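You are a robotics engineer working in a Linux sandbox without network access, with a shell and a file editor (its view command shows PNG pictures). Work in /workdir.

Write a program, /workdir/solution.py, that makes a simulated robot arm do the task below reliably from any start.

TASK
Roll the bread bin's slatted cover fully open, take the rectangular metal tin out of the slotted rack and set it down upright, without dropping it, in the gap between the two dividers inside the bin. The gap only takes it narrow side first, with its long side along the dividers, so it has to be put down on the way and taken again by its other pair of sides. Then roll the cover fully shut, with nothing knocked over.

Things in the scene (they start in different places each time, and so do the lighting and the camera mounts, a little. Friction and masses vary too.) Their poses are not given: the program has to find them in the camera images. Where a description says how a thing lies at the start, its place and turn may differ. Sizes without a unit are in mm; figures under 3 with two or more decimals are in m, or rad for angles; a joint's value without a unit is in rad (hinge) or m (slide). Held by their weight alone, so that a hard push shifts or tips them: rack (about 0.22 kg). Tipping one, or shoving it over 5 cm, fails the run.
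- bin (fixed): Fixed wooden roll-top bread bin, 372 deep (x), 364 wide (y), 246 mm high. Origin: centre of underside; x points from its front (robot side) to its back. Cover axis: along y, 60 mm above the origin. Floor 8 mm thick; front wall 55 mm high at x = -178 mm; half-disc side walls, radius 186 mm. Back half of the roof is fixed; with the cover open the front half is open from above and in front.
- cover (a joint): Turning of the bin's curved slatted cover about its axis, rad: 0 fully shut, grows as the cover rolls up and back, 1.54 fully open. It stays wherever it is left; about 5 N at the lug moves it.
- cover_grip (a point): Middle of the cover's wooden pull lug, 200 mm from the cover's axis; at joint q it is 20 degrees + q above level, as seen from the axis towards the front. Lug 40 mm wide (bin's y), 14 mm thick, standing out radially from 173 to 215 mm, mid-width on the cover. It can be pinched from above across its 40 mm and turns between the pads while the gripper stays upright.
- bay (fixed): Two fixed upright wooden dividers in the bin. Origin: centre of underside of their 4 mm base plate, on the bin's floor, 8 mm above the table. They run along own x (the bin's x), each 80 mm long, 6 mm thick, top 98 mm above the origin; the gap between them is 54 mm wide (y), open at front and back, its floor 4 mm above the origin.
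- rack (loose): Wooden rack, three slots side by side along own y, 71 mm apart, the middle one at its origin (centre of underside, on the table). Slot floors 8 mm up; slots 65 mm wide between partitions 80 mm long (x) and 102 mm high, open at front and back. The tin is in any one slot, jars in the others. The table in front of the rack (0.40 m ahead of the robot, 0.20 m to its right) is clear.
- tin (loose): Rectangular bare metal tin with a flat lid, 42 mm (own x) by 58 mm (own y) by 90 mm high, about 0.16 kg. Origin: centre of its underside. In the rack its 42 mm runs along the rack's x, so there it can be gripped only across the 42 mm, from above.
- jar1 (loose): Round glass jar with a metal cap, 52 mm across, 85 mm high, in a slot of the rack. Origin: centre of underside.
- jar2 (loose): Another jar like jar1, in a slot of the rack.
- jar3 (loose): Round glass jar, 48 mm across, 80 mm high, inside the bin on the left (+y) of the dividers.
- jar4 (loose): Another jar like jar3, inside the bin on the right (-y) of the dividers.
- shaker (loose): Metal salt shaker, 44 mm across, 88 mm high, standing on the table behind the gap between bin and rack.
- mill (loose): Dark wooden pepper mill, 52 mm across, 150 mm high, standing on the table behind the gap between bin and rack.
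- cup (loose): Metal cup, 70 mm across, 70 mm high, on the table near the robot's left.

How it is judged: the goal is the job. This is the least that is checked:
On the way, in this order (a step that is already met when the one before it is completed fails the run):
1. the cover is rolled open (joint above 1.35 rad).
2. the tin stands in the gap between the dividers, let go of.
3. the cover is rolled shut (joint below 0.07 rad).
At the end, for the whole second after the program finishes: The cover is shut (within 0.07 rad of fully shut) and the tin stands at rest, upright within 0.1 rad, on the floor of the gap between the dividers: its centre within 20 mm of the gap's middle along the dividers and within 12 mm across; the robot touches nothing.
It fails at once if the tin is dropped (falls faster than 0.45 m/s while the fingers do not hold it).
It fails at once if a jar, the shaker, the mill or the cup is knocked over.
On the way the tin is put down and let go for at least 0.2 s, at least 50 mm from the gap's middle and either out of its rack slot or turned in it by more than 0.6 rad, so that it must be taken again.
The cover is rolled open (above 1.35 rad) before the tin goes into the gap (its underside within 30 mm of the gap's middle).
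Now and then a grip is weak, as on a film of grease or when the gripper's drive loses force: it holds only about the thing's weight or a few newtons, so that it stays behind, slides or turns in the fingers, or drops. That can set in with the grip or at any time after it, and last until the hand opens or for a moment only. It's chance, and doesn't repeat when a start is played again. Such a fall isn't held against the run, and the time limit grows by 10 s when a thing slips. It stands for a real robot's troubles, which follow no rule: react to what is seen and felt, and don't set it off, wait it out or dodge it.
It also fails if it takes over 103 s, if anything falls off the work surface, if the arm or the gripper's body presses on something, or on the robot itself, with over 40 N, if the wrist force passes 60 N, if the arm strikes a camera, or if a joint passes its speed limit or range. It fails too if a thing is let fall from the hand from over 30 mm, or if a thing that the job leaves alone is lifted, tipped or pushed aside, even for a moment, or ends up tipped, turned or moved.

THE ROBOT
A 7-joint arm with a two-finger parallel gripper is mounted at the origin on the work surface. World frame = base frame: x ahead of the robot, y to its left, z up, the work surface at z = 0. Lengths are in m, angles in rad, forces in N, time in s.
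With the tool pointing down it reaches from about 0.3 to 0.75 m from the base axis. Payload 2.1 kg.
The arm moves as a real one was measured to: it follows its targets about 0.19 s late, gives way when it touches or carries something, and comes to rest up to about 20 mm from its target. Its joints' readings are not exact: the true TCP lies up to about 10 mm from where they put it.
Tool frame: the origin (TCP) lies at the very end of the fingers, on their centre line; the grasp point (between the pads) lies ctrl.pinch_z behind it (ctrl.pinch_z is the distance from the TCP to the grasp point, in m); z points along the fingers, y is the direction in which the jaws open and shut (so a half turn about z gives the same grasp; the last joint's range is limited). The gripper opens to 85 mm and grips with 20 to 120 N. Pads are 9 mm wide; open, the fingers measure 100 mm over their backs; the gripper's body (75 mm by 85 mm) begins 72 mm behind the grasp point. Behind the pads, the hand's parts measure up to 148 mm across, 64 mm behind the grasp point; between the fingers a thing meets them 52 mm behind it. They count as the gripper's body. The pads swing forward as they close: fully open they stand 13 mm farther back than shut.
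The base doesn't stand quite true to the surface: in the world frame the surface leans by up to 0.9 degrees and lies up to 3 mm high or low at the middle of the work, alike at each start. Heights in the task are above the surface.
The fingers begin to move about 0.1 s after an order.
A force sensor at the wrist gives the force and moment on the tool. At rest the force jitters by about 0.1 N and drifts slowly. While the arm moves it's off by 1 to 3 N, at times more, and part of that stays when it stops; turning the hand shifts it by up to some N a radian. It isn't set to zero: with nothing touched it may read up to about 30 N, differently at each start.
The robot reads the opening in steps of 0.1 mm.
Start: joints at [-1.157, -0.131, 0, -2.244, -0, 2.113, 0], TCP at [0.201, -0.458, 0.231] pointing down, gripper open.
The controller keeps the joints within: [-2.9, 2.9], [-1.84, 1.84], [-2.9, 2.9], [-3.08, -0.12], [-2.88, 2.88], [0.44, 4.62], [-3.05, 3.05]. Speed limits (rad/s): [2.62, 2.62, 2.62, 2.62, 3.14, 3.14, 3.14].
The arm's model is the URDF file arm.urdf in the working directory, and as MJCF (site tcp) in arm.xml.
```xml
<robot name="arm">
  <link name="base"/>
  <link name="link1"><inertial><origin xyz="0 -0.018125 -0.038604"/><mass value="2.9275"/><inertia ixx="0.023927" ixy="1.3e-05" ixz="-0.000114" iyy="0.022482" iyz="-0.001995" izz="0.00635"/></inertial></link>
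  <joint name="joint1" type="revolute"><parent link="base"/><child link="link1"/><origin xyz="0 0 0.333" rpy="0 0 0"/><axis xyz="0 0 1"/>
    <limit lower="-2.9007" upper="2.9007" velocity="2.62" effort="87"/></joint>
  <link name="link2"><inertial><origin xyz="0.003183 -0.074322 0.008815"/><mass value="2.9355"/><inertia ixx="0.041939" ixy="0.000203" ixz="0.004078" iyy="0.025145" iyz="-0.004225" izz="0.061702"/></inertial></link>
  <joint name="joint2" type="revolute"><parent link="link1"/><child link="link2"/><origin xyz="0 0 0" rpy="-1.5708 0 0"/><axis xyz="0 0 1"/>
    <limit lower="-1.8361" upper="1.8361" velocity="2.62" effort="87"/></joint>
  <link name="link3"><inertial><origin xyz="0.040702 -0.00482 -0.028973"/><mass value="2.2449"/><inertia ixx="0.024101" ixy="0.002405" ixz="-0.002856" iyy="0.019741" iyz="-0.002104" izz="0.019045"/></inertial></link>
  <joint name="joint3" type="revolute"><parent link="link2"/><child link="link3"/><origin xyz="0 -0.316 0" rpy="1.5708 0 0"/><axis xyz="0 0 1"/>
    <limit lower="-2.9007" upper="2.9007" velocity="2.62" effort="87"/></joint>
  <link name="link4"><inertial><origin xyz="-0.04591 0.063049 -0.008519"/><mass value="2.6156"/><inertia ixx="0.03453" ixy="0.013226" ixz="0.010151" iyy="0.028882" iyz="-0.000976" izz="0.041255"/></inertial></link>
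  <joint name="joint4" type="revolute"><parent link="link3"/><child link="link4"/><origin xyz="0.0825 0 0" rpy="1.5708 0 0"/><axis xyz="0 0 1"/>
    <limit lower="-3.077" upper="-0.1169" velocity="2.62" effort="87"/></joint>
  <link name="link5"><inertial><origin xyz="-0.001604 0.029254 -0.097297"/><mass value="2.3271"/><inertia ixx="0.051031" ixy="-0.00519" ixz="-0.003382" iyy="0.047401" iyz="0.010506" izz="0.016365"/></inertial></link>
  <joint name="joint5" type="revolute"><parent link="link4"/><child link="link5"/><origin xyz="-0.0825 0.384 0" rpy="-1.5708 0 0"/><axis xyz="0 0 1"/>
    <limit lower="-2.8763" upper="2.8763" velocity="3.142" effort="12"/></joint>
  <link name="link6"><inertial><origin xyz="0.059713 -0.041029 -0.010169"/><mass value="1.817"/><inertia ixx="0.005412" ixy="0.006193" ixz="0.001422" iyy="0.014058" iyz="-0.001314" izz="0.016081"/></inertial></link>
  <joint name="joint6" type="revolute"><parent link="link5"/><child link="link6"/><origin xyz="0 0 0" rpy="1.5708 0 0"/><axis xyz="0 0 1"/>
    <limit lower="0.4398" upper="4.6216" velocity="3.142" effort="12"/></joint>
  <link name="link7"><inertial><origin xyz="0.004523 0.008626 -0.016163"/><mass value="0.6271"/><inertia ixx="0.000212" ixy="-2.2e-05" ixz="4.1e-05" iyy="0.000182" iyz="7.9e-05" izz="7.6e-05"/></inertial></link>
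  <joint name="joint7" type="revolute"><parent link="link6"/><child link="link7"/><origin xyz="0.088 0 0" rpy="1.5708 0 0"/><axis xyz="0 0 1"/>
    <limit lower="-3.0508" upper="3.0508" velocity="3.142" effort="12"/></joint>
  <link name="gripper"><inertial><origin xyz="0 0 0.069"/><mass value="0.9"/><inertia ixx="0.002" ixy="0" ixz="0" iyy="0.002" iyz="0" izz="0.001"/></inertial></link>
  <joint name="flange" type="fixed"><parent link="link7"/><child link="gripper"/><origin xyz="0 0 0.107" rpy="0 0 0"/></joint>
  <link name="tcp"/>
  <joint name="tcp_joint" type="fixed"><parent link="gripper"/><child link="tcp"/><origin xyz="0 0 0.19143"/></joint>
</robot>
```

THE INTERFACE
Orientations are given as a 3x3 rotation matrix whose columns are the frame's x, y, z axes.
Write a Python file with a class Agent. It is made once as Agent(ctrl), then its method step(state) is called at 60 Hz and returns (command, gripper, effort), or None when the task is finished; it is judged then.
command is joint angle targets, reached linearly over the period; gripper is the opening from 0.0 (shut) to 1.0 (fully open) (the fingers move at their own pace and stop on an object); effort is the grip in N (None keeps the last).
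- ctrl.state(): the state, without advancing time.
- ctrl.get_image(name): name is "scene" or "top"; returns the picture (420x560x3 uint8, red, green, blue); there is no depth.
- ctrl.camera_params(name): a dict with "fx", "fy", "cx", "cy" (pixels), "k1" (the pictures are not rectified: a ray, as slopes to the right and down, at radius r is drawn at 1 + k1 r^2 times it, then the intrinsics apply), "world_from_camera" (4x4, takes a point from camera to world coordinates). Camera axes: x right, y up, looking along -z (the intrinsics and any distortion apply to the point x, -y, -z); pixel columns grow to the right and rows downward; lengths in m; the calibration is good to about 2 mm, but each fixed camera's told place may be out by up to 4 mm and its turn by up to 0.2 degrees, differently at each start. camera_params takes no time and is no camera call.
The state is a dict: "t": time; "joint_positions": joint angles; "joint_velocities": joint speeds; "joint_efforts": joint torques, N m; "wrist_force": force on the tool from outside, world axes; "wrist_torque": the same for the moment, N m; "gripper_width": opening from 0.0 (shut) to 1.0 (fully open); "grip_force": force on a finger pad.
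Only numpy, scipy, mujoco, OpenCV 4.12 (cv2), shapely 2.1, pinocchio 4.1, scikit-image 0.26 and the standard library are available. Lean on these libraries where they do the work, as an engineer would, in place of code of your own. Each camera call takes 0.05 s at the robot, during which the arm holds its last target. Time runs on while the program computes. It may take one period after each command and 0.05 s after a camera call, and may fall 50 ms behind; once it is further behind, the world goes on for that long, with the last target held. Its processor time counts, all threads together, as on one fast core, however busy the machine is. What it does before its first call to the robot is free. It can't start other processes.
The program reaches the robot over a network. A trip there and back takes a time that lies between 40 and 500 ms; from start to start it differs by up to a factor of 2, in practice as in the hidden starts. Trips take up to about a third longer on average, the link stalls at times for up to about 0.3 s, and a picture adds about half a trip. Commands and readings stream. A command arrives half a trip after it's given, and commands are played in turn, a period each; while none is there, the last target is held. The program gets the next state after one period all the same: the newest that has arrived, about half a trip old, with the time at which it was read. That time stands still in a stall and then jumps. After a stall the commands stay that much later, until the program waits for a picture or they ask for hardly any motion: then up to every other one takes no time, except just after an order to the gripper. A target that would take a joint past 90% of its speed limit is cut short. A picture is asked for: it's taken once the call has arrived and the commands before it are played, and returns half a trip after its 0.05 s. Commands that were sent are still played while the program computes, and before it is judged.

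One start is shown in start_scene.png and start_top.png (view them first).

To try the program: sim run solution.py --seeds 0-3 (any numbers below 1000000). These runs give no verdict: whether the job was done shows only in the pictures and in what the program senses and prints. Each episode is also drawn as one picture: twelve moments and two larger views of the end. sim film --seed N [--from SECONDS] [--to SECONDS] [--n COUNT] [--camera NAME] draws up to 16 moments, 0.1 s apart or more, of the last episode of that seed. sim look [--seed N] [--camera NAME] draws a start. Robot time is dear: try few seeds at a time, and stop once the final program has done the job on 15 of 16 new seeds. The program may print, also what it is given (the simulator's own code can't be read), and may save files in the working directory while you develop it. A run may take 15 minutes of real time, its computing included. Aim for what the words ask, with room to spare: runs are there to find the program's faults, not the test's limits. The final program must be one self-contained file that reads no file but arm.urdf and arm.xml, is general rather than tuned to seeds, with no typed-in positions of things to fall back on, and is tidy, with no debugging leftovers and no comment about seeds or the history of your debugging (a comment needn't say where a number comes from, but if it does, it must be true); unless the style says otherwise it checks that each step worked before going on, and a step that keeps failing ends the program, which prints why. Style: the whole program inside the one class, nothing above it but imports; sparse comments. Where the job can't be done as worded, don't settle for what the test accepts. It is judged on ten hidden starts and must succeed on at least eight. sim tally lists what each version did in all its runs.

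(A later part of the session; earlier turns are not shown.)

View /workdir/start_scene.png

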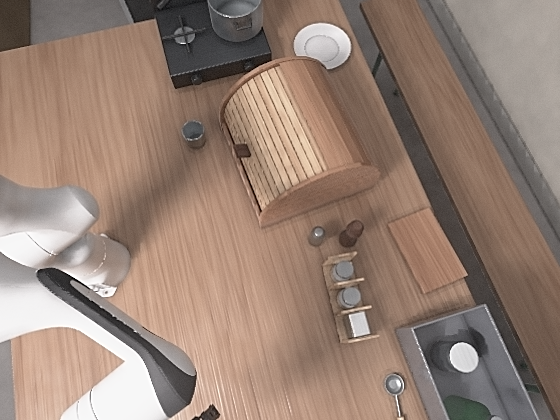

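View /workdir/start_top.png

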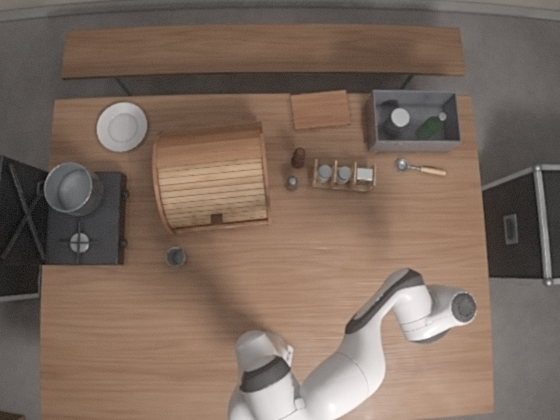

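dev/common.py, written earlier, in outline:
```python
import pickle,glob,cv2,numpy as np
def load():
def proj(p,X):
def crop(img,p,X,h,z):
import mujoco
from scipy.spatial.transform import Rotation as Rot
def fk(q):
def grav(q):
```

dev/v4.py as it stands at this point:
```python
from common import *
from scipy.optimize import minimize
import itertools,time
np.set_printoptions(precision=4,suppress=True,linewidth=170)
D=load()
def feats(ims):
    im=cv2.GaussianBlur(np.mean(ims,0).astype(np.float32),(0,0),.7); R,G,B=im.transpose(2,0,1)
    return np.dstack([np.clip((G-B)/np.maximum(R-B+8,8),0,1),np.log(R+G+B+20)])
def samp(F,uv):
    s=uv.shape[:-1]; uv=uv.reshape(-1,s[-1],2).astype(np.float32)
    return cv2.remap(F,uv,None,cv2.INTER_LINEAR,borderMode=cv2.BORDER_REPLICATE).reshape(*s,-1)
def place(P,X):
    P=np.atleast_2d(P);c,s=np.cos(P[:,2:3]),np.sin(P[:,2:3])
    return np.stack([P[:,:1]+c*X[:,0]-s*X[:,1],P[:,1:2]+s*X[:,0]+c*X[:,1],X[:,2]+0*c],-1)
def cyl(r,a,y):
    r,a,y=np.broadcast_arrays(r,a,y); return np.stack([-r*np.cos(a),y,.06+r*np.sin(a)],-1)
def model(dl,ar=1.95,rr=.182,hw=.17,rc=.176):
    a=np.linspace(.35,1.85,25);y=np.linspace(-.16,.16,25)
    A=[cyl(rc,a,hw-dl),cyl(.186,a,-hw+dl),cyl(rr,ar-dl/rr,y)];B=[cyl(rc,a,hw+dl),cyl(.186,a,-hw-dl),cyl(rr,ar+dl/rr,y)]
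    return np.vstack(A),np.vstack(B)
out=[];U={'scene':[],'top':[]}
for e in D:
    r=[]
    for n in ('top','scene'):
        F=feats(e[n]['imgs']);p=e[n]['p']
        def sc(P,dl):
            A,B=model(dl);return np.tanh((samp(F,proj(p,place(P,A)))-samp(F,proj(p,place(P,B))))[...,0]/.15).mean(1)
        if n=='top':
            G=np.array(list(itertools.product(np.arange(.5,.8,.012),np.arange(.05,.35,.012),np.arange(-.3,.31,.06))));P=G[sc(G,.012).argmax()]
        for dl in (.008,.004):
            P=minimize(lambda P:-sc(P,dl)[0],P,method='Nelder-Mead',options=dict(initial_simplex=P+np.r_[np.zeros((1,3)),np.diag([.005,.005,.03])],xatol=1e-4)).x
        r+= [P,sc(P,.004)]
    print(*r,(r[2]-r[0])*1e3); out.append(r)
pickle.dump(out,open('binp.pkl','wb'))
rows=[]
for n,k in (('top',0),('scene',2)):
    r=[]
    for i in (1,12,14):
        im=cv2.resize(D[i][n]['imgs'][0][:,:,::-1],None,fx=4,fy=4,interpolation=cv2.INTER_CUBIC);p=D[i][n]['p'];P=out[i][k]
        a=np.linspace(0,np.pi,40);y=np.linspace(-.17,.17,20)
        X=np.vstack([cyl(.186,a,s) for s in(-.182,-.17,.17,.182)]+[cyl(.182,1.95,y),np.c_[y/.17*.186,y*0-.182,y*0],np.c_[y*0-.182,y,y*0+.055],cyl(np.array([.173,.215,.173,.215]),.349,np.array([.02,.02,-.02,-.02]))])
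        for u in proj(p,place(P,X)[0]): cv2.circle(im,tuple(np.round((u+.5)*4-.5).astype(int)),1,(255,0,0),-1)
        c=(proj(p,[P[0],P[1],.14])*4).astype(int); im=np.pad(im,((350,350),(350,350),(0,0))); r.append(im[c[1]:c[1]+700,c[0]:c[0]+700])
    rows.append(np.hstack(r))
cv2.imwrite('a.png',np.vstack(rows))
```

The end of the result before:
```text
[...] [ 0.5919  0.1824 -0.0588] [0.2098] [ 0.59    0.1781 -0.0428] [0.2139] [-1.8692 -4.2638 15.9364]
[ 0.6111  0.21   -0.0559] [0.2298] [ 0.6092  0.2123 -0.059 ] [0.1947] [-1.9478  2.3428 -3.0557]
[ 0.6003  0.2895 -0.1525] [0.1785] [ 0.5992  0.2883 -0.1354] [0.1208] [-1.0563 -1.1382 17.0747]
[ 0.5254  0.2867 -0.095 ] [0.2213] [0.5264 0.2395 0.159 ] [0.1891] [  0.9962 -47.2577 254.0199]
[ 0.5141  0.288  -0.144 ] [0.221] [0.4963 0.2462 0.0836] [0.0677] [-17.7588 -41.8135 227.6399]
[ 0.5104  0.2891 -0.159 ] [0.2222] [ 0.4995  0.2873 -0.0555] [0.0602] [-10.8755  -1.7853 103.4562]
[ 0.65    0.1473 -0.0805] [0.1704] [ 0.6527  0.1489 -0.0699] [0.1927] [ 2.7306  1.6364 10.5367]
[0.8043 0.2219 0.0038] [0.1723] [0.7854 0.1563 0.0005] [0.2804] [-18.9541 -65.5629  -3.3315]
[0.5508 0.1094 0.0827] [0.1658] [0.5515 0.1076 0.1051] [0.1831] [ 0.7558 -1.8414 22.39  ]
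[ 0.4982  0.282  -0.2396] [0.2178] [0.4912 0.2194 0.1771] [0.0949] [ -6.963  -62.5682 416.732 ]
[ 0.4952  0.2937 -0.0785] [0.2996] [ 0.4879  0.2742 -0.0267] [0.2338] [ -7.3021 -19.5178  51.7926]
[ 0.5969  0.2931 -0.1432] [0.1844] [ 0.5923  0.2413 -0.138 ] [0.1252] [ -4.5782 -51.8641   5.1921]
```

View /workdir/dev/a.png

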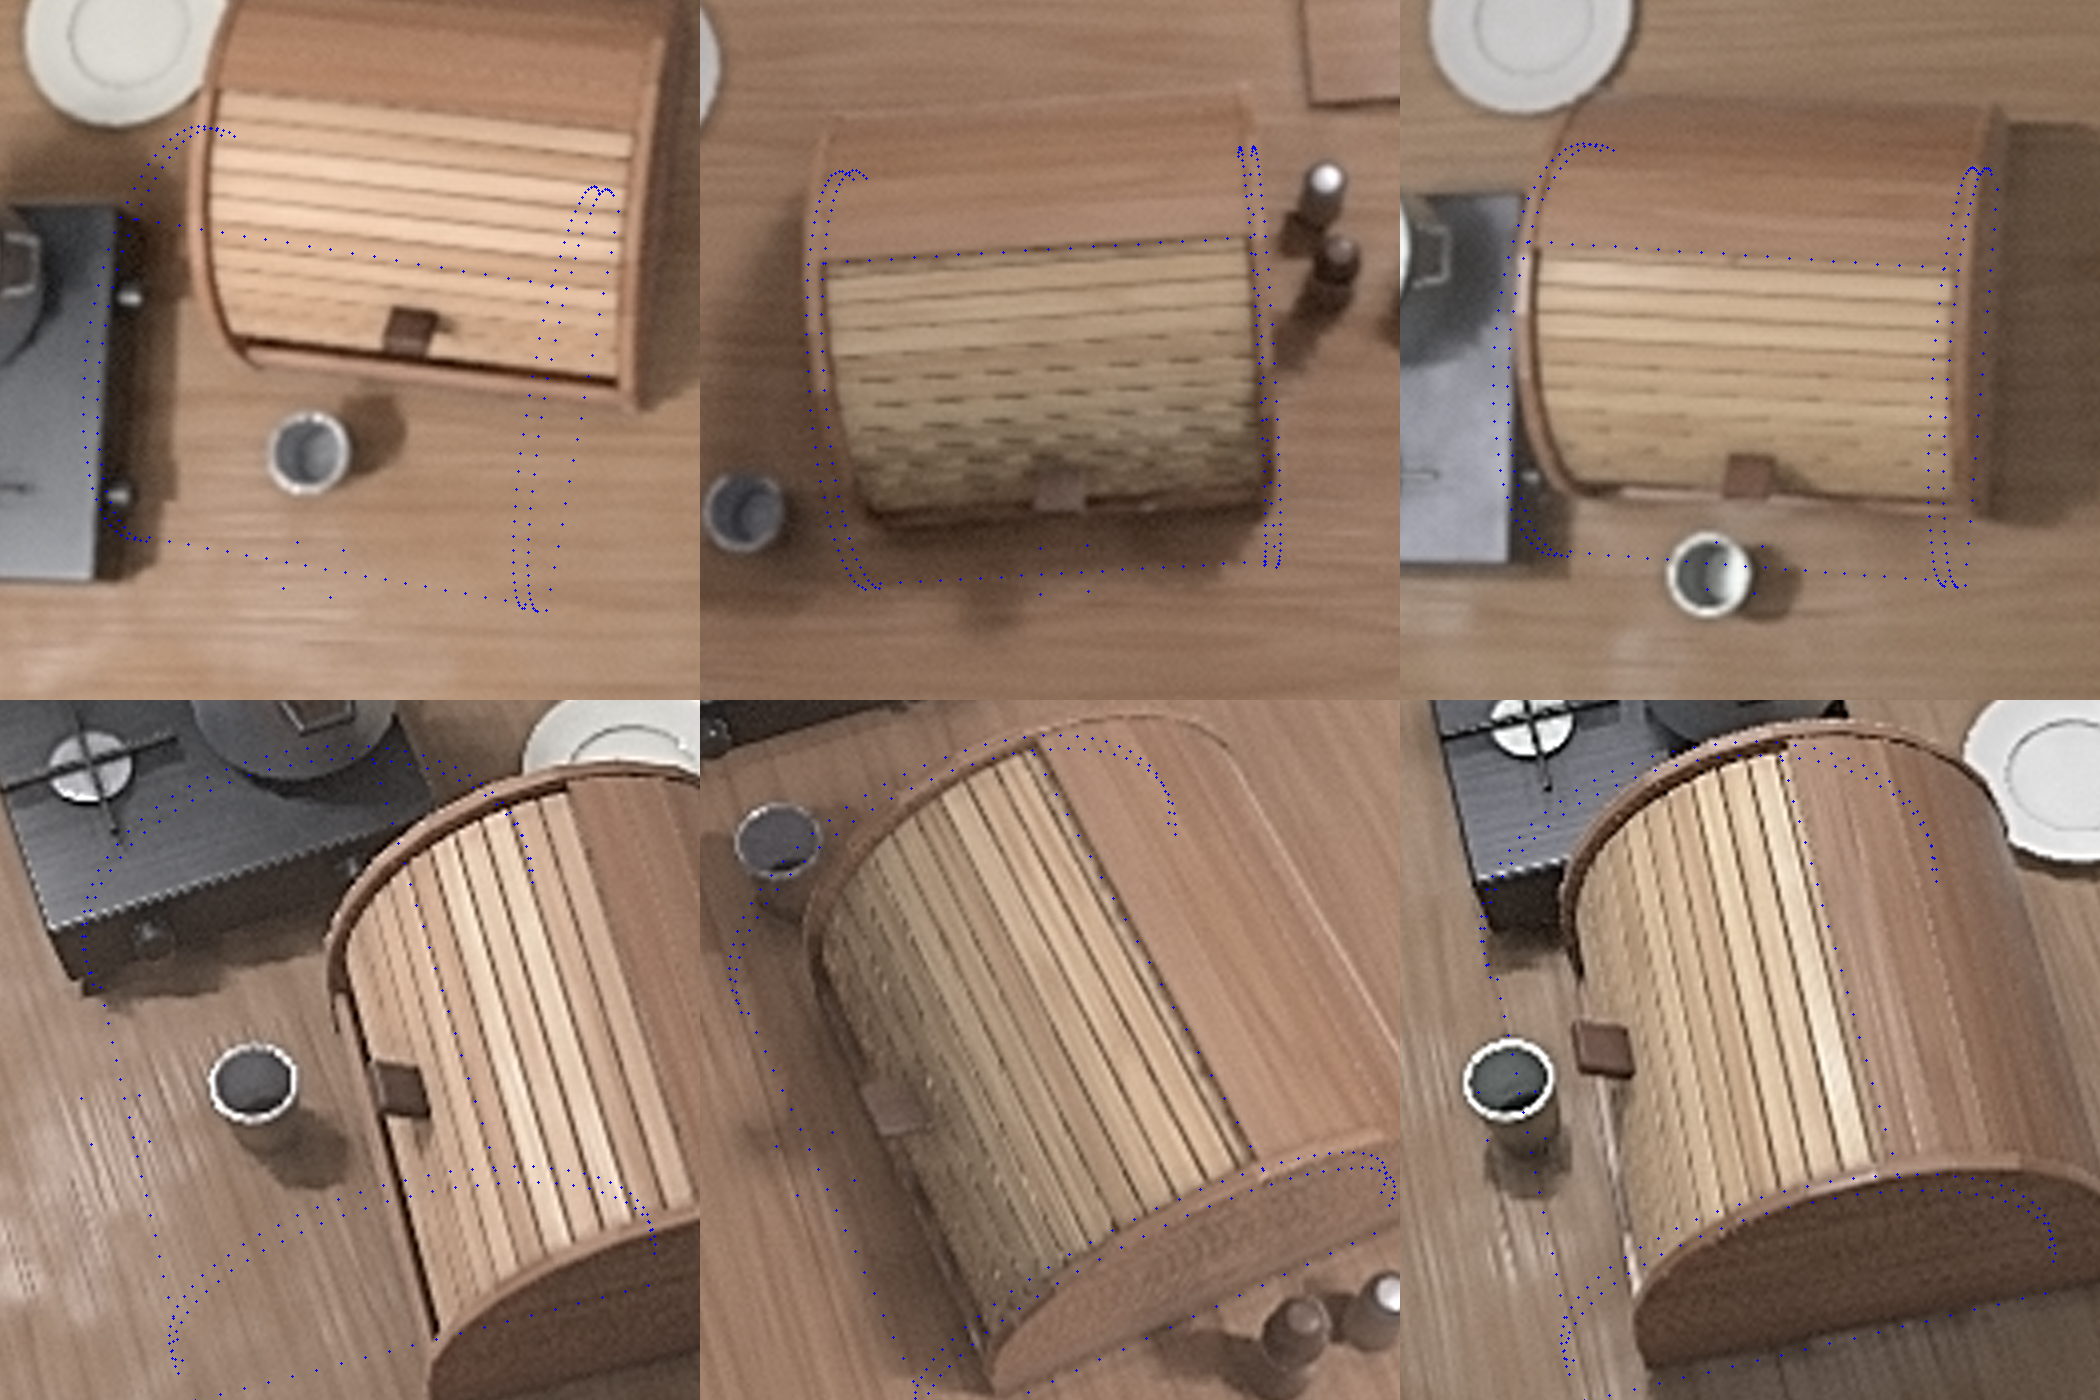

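```bash
cd /workdir/dev; python3 - <<'E'
s=open('v4.py').read()
s=s.replace("""    return np.dstack([np.clip((G-B)/np.maximum(R-B+8,8),0,1),np.log(R+G+B+20)])""","""    S=R+G+B+20; sat=(R-B)/S; h=(G-B)/np.maximum(R-B,4); h0=np.median(h[sat>.12])
    return np.dstack([np.clip(h-h0,-.2,.3)*np.clip((sat-.04)/.05,0,1),np.log(S)])""")
s=s.replace("def model(dl,ar=1.95","def model(dl,ar=1.62").replace("np.linspace(.35,1.85,25)","np.linspace(.35,1.55,25)").replace("cyl(.182,1.95,y)","cyl(.182,1.62,y)")
open('v4.py','w').write(s)
E
python3 v4.py
```

View /workdir/dev/a.png

```text
[ 0.6312  0.2242 -0.1019] [0.2516] [ 0.6205  0.2229 -0.1124] [0.3385] [-10.6958  -1.303  -10.4383]
[ 0.6766  0.2103 -0.1253] [0.181] [ 0.6707  0.2088 -0.1313] [0.2098] [-5.9419 -1.5103 -5.9747]
[0.5933 0.1308 0.0203] [0.3133] [0.5889 0.1306 0.0161] [0.401] [-4.3344 -0.2219 -4.2043]
[0.6711 0.1305 0.1059] [0.4166] [0.6733 0.1211 0.0977] [0.6113] [ 2.153  -9.3694 -8.2133]
[ 0.6475  0.1816 -0.057 ] [0.3615] [ 0.6465  0.1794 -0.0532] [0.3558] [-1.0246 -2.1258  3.8357]
[ 0.664   0.2088 -0.0636] [0.3435] [ 0.6649  0.2088 -0.0682] [0.3078] [ 0.9257  0.0023 -4.5392]
[ 0.6376  0.1325 -0.1166] [0.2667] [ 0.6375  0.1371 -0.1053] [0.3064] [-0.1599  4.5514 11.3252]
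[ 0.5777  0.2229 -0.0343] [0.1503] [ 0.5802  0.2276 -0.0384] [0.2509] [ 2.474   4.765  -4.1121]
[0.6659 0.1929 0.0654] [0.2263] [0.6676 0.19   0.0631] [0.2565] [ 1.7261 -2.8352 -2.3007]
[0.6373 0.1481 0.0526] [0.137] [0.6307 0.1495 0.0486] [0.1966] [-6.6411  1.3557 -3.9566]
[ 0.7054  0.1452 -0.098 ] [0.2972] [ 0.7076  0.1503 -0.086 ] [0.402] [ 2.1565  5.0967 12.0071]
[ 0.6673  0.1314 -0.1221] [0.1819] [ 0.6649  0.1281 -0.1252] [0.2342] [-2.4111 -3.3201 -3.123 ]
[0.6067 0.1141 0.0857] [0.307] [0.6074 0.1137 0.0833] [0.3244] [ 0.7071 -0.4161 -2.4341]
[ 0.6696  0.138  -0.0984] [0.2401] [ 0.6687  0.1341 -0.0889] [0.2736] [-0.937  -3.9544  9.5096]
[ 0.551   0.2782 -0.0611] [0.3231] [ 0.5461  0.2754 -0.0638] [0.3621] [-4.9075 -2.8118 -2.6745]
[ 0.6395  0.1797 -0.1137] [0.3093] [ 0.6416  0.1757 -0.1178] [0.3687] [ 2.0538 -3.9629 -4.0754]
```

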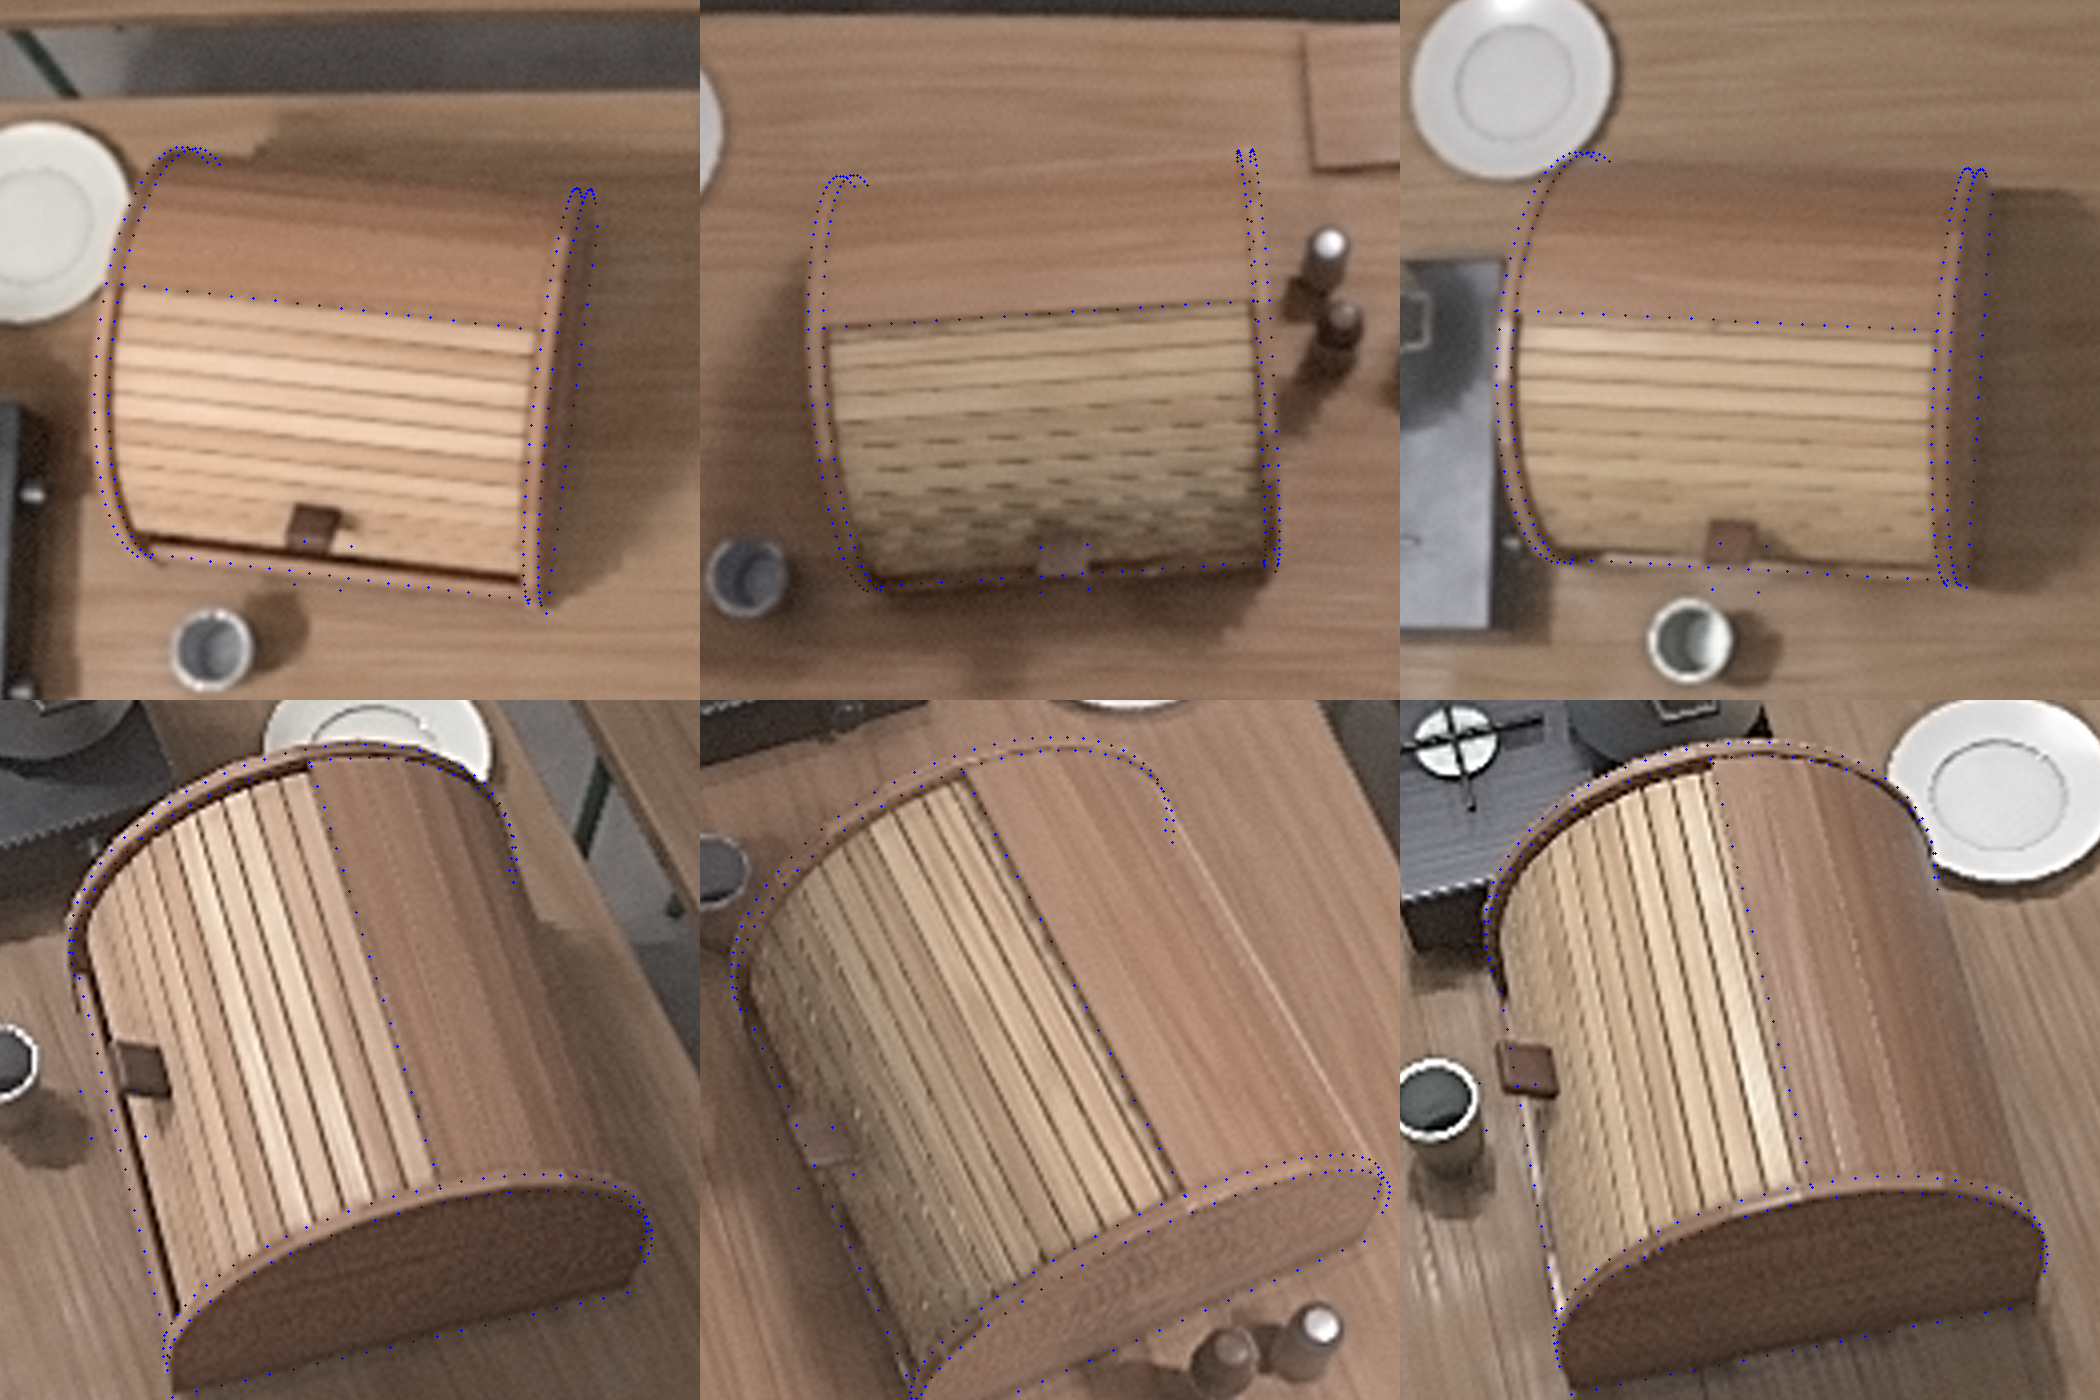

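```bash
cd /workdir; cat > dev/base.py <<'E'
import itertools
from collections import deque

import cv2
import mujoco
import numpy as np
from scipy.optimize import minimize
from scipy.spatial.transform import Rotation


class Agent:
    DT = 1 / 60
    CAMERAS = ("top", "scene")
    UP = np.array([0.0, 0.0, 1.0])

    # The arm's impedance and joint friction, fitted to logged free motions.
    JOINT_STIFFNESS = np.diag([40.0, 30, 50, 25, 35, 25, 10])
    JOINT_DAMPING = np.diag([4.0, 6, 5, 5, 3, 2, 1])
    FLANGE_STIFFNESS = np.diag([400.0, 400, 400, 15, 15, 15])
    FLANGE_DAMPING = np.diag([37.0, 37, 37, 2, 2, 2])
    FLANGE_TO_TCP = 0.19143

    STROKE = 0.085
    LUG_SHUT = np.radians(20)
    COVER_OPEN = 1.54

    def __init__(self, ctrl):
        cv2.setNumThreads(1)
        self.ctrl = ctrl
        self.model = mujoco.MjModel.from_xml_path("arm.xml")
        self.data = mujoco.MjData(self.model)
        self.script = self.job()
        self.state = None
        self.opening, self.effort = self.STROKE, 40.0
        self.push = np.zeros(3)
        self.stiff = True
        self.trim = np.zeros(7)
        self.lean = np.zeros(7)
        self.ref_speed = np.zeros(7)
        self.sent = deque(maxlen=60)
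        self.forces = deque(maxlen=5)
        self.lag = 12

    def step(self, state):
        self.sense(state)
        try:
            next(self.script)
        except StopIteration:
            return None
        except RuntimeError as reason:
            print(f"Giving up at {state['t']:.1f} s: {reason}")
            return None
        return self.servo(), self.opening / self.STROKE, self.effort

    # ---- arm ----

    def kinematics(self, q):
        self.data.qpos[:] = q
        mujoco.mj_kinematics(self.model, self.data)
        mujoco.mj_comPos(self.model, self.data)
        jac = np.zeros((6, 7))
        mujoco.mj_jacSite(self.model, self.data, jac[:3], jac[3:], 0)
        return self.data.site_xpos[0].copy(), self.data.site_xmat[0].reshape(3, 3).copy(), jac

    def dynamics(self, q, speed):
        """Stiffness, damping, mass matrix and bias torque in joint space."""
        _, rot, jac = self.kinematics(q)
        jac[:3] += np.cross(jac[3:].T, -self.FLANGE_TO_TCP * rot[:, 2]).T
        self.data.qvel[:] = speed
        mujoco.mj_forward(self.model, self.data)
        return (self.JOINT_STIFFNESS + jac.T @ self.FLANGE_STIFFNESS @ jac,
                self.JOINT_DAMPING + jac.T @ self.FLANGE_DAMPING @ jac,
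                self.data.qfrc_bias.copy())

    def inverse(self, pose, q):
        """Joints for an upright hand at pose (x, y, z, yaw), the elbow kept up."""
        goal = Rotation.from_euler("xz", [np.pi, pose[3]]).as_matrix()
        q, free = q.copy(), [0, 1, 3, 4, 5, 6]
        q[2] = 0.0
        for _ in range(2):
            tcp, rot, jac = self.kinematics(q)
            error = np.r_[pose[:3] - tcp, Rotation.from_matrix(goal @ rot.T).as_rotvec()]
            q[free] += np.linalg.solve(jac[:, free], error)
        return q, jac

    def sense(self, state):
        self.fresh = self.state is None or state["t"] > self.state["t"]
        first = self.state is None
        self.state = state
        q, speed = state["joint_positions"], state["joint_velocities"]
        tcp, rot, jac = self.kinematics(q)
        self.actual = np.r_[tcp, np.arctan2(rot[1, 0], rot[0, 0])]
        self.axis = rot[:, 2]
        self.speed = np.linalg.norm(jac[:3] @ speed) + 0.05 * abs(speed[6])
        self.width = state["gripper_width"] * self.STROKE
        if self.fresh:
            self.forces.append(state["wrist_force"])
        self.force = np.mean(self.forces, axis=0)
        if first:
            self.pose, self.ref = self.actual.copy(), q.copy()
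            self.sent.append((q, q))
        self.actual[3] = self.nearest(self.actual[3], self.pose[3], 2 * np.pi)
        # The motor torques tell which of the commands sent was being played.
        stiffness, damping, gravity = self.dynamics(q, 0)
        played = q + np.linalg.solve(stiffness, state["joint_efforts"] - gravity + damping @ speed)
        sent = np.array(self.sent)
        misfit = np.linalg.norm(sent[:, 0] - played, axis=1)
        self.lag = int(np.argmin(misfit + 2e-4 * np.abs(np.arange(len(sent)) - self.lag)))
        self.error = sent[self.lag, 1] - q

    def servo(self):
        """The joint target that makes the soft arm follow self.pose and exert self.push."""
        q, jac = self.inverse(self.pose, self.ref)
        speed = (q - self.ref) / self.DT
        accel = np.clip((speed - self.ref_speed) / self.DT, -6, 6)
        self.ref, self.ref_speed = q, speed
        stiffness, damping, gravity = self.dynamics(q, 0)
        inertial = np.zeros(7)
        mujoco.mj_mulM(self.model, self.data, inertial, accel)
        friction = np.array([0.9, 0.68 + 0.014 * abs(gravity[1]), 0.3, 0.88, 0.2, 0.69, 0.51])
        bias = np.array([-0.49 - 0.245 * q[0], 0.54 + 0.065 * gravity[1] + 0.97 * q[1], 0.28,
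                         0.075 * gravity[3] - 0.7, 0.0, -0.13, 0.0])
        wanted = speed / 0.004
        if self.stiff:
            wanted = wanted + self.error / 0.0015
            if self.fresh:
                excess = self.error - np.clip(self.error, -0.0007, 0.0007)
                self.trim += 1.2 * self.DT * stiffness @ np.clip(excess, -0.01, 0.01)
                self.trim = np.clip(self.trim, -1.5, 1.5)
        self.lean += np.clip(np.clip(wanted, -1, 1) - self.lean, -0.35, 0.35)
        torque = inertial + damping @ speed + friction * self.lean + bias + self.trim + jac[:3].T @ self.push
        target = q + np.linalg.solve(stiffness, torque)
        self.sent.appendleft((target, q))
        return target

    @staticmethod
    def nearest(angle, near, period=np.pi):
        return angle + period * np.round((near - angle) / period)

    def ramp(self, duration):
        for u in np.linspace(0, 1, int(duration / self.DT) + 2)[1:]:
            yield u - np.sin(2 * np.pi * u) / (2 * np.pi)

    def wait(self, duration):
        for _ in range(int(duration / self.DT)):
            yield

    def move(self, goal, speed=0.25):
        start, goal = self.pose.copy(), np.array(goal, float)
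        length = np.linalg.norm(goal[:3] - start[:3])
        duration = max(length / speed, 2.2 * np.sqrt(length), abs(goal[3] - start[3]) / 1.1, 0.3)
        for u in self.ramp(duration):
            self.pose = start + u * (goal - start)
            yield

    def settle(self, tolerance=0.0015, timeout=1.5):
        for _ in self.wait(timeout):
            miss = self.actual - self.pose
            if np.linalg.norm(miss * [1, 1, 1, 0.1]) < tolerance and self.speed < 0.01:
                return
            yield

    def grip(self, effort):
        start, calm, last = self.width, 0, self.width
        self.opening, self.effort = 0.0, effort
        for _ in self.wait(2.5):
            yield
            if self.fresh:
                calm = calm + 1 if abs(self.width - last) < 0.00025 and self.width < start - 0.002 else 0
                last = self.width
            if calm >= 8:
                return

    def release(self, opening):
        self.opening = opening
        for _ in self.wait(2.0):
            yield
            if abs(self.width - opening) < 0.002:
                return

    # ---- vision ----

    def look(self, names=CAMERAS):
        """Per camera: its parameters and an image of yellowness, log brightness and greyness."""
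        views = []
        for name in names:
            views.append((self.ctrl.camera_params(name), self.features(self.ctrl.get_image(name))))
        return views

    @staticmethod
    def features(image):
        red, green, blue = cv2.split(cv2.GaussianBlur(image.astype(np.float32), (0, 0), 0.7))
        total = red + green + blue + 20
        saturation = (red - blue) / total
        hue = (green - blue) / np.maximum(red - blue, 4)
        wood = saturation > 0.1
        yellow = np.clip(hue - np.median(hue[wood]), -0.2, 0.3) * np.clip((saturation - 0.04) / 0.05, 0, 1)
        grey = np.clip(1 - saturation / np.median(saturation[wood]), 0, 1)
        return cv2.merge([yellow / 0.15, np.log(total) / 0.3, grey / 0.6]).astype(np.float32)

    @staticmethod
    def sample(view, points):
        camera, image = view
        frame = camera["world_from_camera"]
        local = (points - frame[:3, 3]) @ frame[:3, :3]
        slope = local[..., :2] / local[..., 2:] * [-1, 1]
        slope *= 1 + camera["k1"] * np.sum(slope ** 2, axis=-1, keepdims=True)
        pixels = slope * [camera["fx"], camera["fy"]] + [camera["cx"], camera["cy"]]
        return cv2.remap(image, pixels.astype(np.float32), None, cv2.INTER_LINEAR,
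                         borderMode=cv2.BORDER_REPLICATE)

    @staticmethod
    def place(pose, points):
        """Points of a thing's own frame in the world, for one or many poses (x, y, yaw)."""
        x, y, yaw = np.moveaxis(np.asarray(pose)[..., :3, None], -2, 0)
        px, py, pz = np.asarray(points, float).T
        cos, sin = np.cos(yaw), np.sin(yaw)
        return np.stack([x + cos * px - sin * py, y + sin * px + cos * py, pz + 0 * x], axis=-1)

    @staticmethod
    def edge(points, outward, signed=(0, 0, 0), unsigned=(0, 0, 0)):
        """Rows of: point, outward direction, weights of the contrast (inside less outside) per feature."""
        parts = [np.broadcast_to(part, points.shape) for part in (points, outward, signed, unsigned)]
        return np.hstack(parts)

    def match(self, view, poses, edges, reach):
        poses = np.atleast_2d(poses)
        inside, outside = (self.sample(view, self.place(poses, edges[:, :3] + side * edges[:, 3:6]))
                           for side in (-reach, reach))
        contrast = np.tanh(inside - outside)
        return np.sum(contrast * edges[:, 6:9] + np.abs(contrast) * edges[:, 9:], axis=(1, 2)) / len(edges)

    def search(self, view, edges, reach, *axes):
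        poses = np.array(list(itertools.product(*axes)))
        scores = np.hstack([self.match(view, part, edges, reach)
                            for part in np.array_split(poses, len(poses) // 500 + 1)])
        return poses[scores.argmax()]

    @staticmethod
    def refine(score, start, steps):
        steps = np.array(steps)
        simplex = np.vstack([np.zeros(len(steps)), np.eye(len(steps))])
        best = minimize(lambda u: -score(start + u * steps), simplex[0], method="Nelder-Mead",
                        options=dict(initial_simplex=simplex, xatol=0.03, fatol=1e-3))
        return start + best.x * steps, -best.fun

    @staticmethod
    def around(radius, angle, y=0.0, height=0.06):
        """Bin-frame points about the cover's axis; angle is above level, seen towards the front."""
        radius, angle, y = np.broadcast_arrays(radius, angle, y)
        return np.stack([-radius * np.cos(angle), y, height + radius * np.sin(angle)], axis=-1)

    def bin_edges(self):
        arc, span = np.linspace(0.45, 1.55, 16), np.linspace(-0.16, 0.16, 16)
        rim = np.linspace(0.3, 2.4, 16)
        cover, any_step = (1, 0.3, 0), (0.3, 0.5, 0)
        return np.vstack([
            self.edge(self.around(0.174, arc, 0.17), (0, 1, 0), cover),
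            self.edge(self.around(0.186, arc, -0.17), (0, -1, 0), cover),
            self.edge(self.around(0.184, 1.62, span), (1, 0, 0), cover),
            self.edge(self.around(0.186, rim, 0.182), (0, 1, 0), unsigned=any_step),
            self.edge(self.around(0.186, rim, -0.182), (0, -1, 0), unsigned=any_step),
            self.edge(np.linspace((-0.18, -0.182, 0), (0.18, -0.182, 0), 16), (0, -1, 0), unsigned=any_step)])

    def lug_edges(self, cover):
        angle, dark = self.LUG_SHUT + cover, (-1, -1, 0)
        radii, span = np.linspace(0.18, 0.21, 6), np.linspace(-0.015, 0.015, 6)
        face = angle + 0.007 / radii * (1 if angle < 1.4 else -1)
        return np.vstack([self.edge(self.around(radii, face, side * 0.02), (0, side, 0), dark) for side in (-1, 1)]
                         + [self.edge(self.around(0.174, angle + 0.04, span), (1, 0, 0), dark),
                            self.edge(self.around(0.215, angle - 0.03, span), (-1, 0, 0), dark)])

    def find_bin(self, views):
        edges = self.bin_edges()
        pose = self.search(views[0], edges[:48:2], 0.014, np.arange(0.45, 0.82, 0.014),
                           np.arange(-0.05, 0.4, 0.014), np.arange(-0.32, 0.33, 0.08))
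        poses = []
        for view in views:
            for reach in (0.008, 0.004):
                pose, score = self.refine(lambda p: self.match(view, p, edges, reach)[0], pose, (0.005, 0.005, 0.03))
            poses.append(pose)
        return np.array(poses), score

    def find_cover(self, views, poses):
        angles = np.arange(-0.06, 1.6, 0.015)
        scores = np.array([[self.match(view, pose, self.lug_edges(q), 0.004)[0] for view, pose in zip(views, poses)] for q in angles])
        return angles[scores.sum(1).argmax()], angles[scores.argmax(0)], scores.max(0)
E
cat > dev/t1.py <<'E'
import os,time;os.chdir('/workdir')
from common import *
from base import Agent
np.set_printoptions(precision=4,suppress=True,linewidth=170)
A=Agent(None);ims=[]
for e in load():
    t=time.time()
    V=[(e[n]['p'],A.features(e[n]['imgs'][0])) for n in A.CAMERAS]
    P,s=A.find_bin(V); r=A.find_cover(V,P); print(P[0],(P[1]-P[0])*1e3,round(s,2),r,round(time.time()-t,2))
    row=[]
    for n,p in zip(A.CAMERAS,P):
        X=A.place(p,A.around(.195,A.LUG_SHUT+r[0])[None])[0]; c=crop(e[n]['imgs'][0],e[n]['p'],X,20,6); u=proj(e[n]['p'],X)
        for v in proj(e[n]['p'],A.place(p,A.lug_edges(r[0])[:,:3])): cv2.circle(c,tuple(np.round((v-u+20)*6).astype(int)),1,(255,0,0),-1)
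        row.append(c)
    ims.append(np.vstack(row))
cv2.imwrite('dev/a.png',np.vstack([np.hstack(ims[:8]),np.hstack(ims[8:16])]))
E
python3 dev/t1.py
```

View /workdir/dev/a.png

```text
Traceback (most recent call last):
  File "/workdir/dev/t1.py", line 5, in <module>
    A=Agent(None);ims=[]
  File "/workdir/dev/base.py", line 32, in __init__
    self.script = self.job()
                  ^^^^^^^^
AttributeError: 'Agent' object has no attribute 'job'
```

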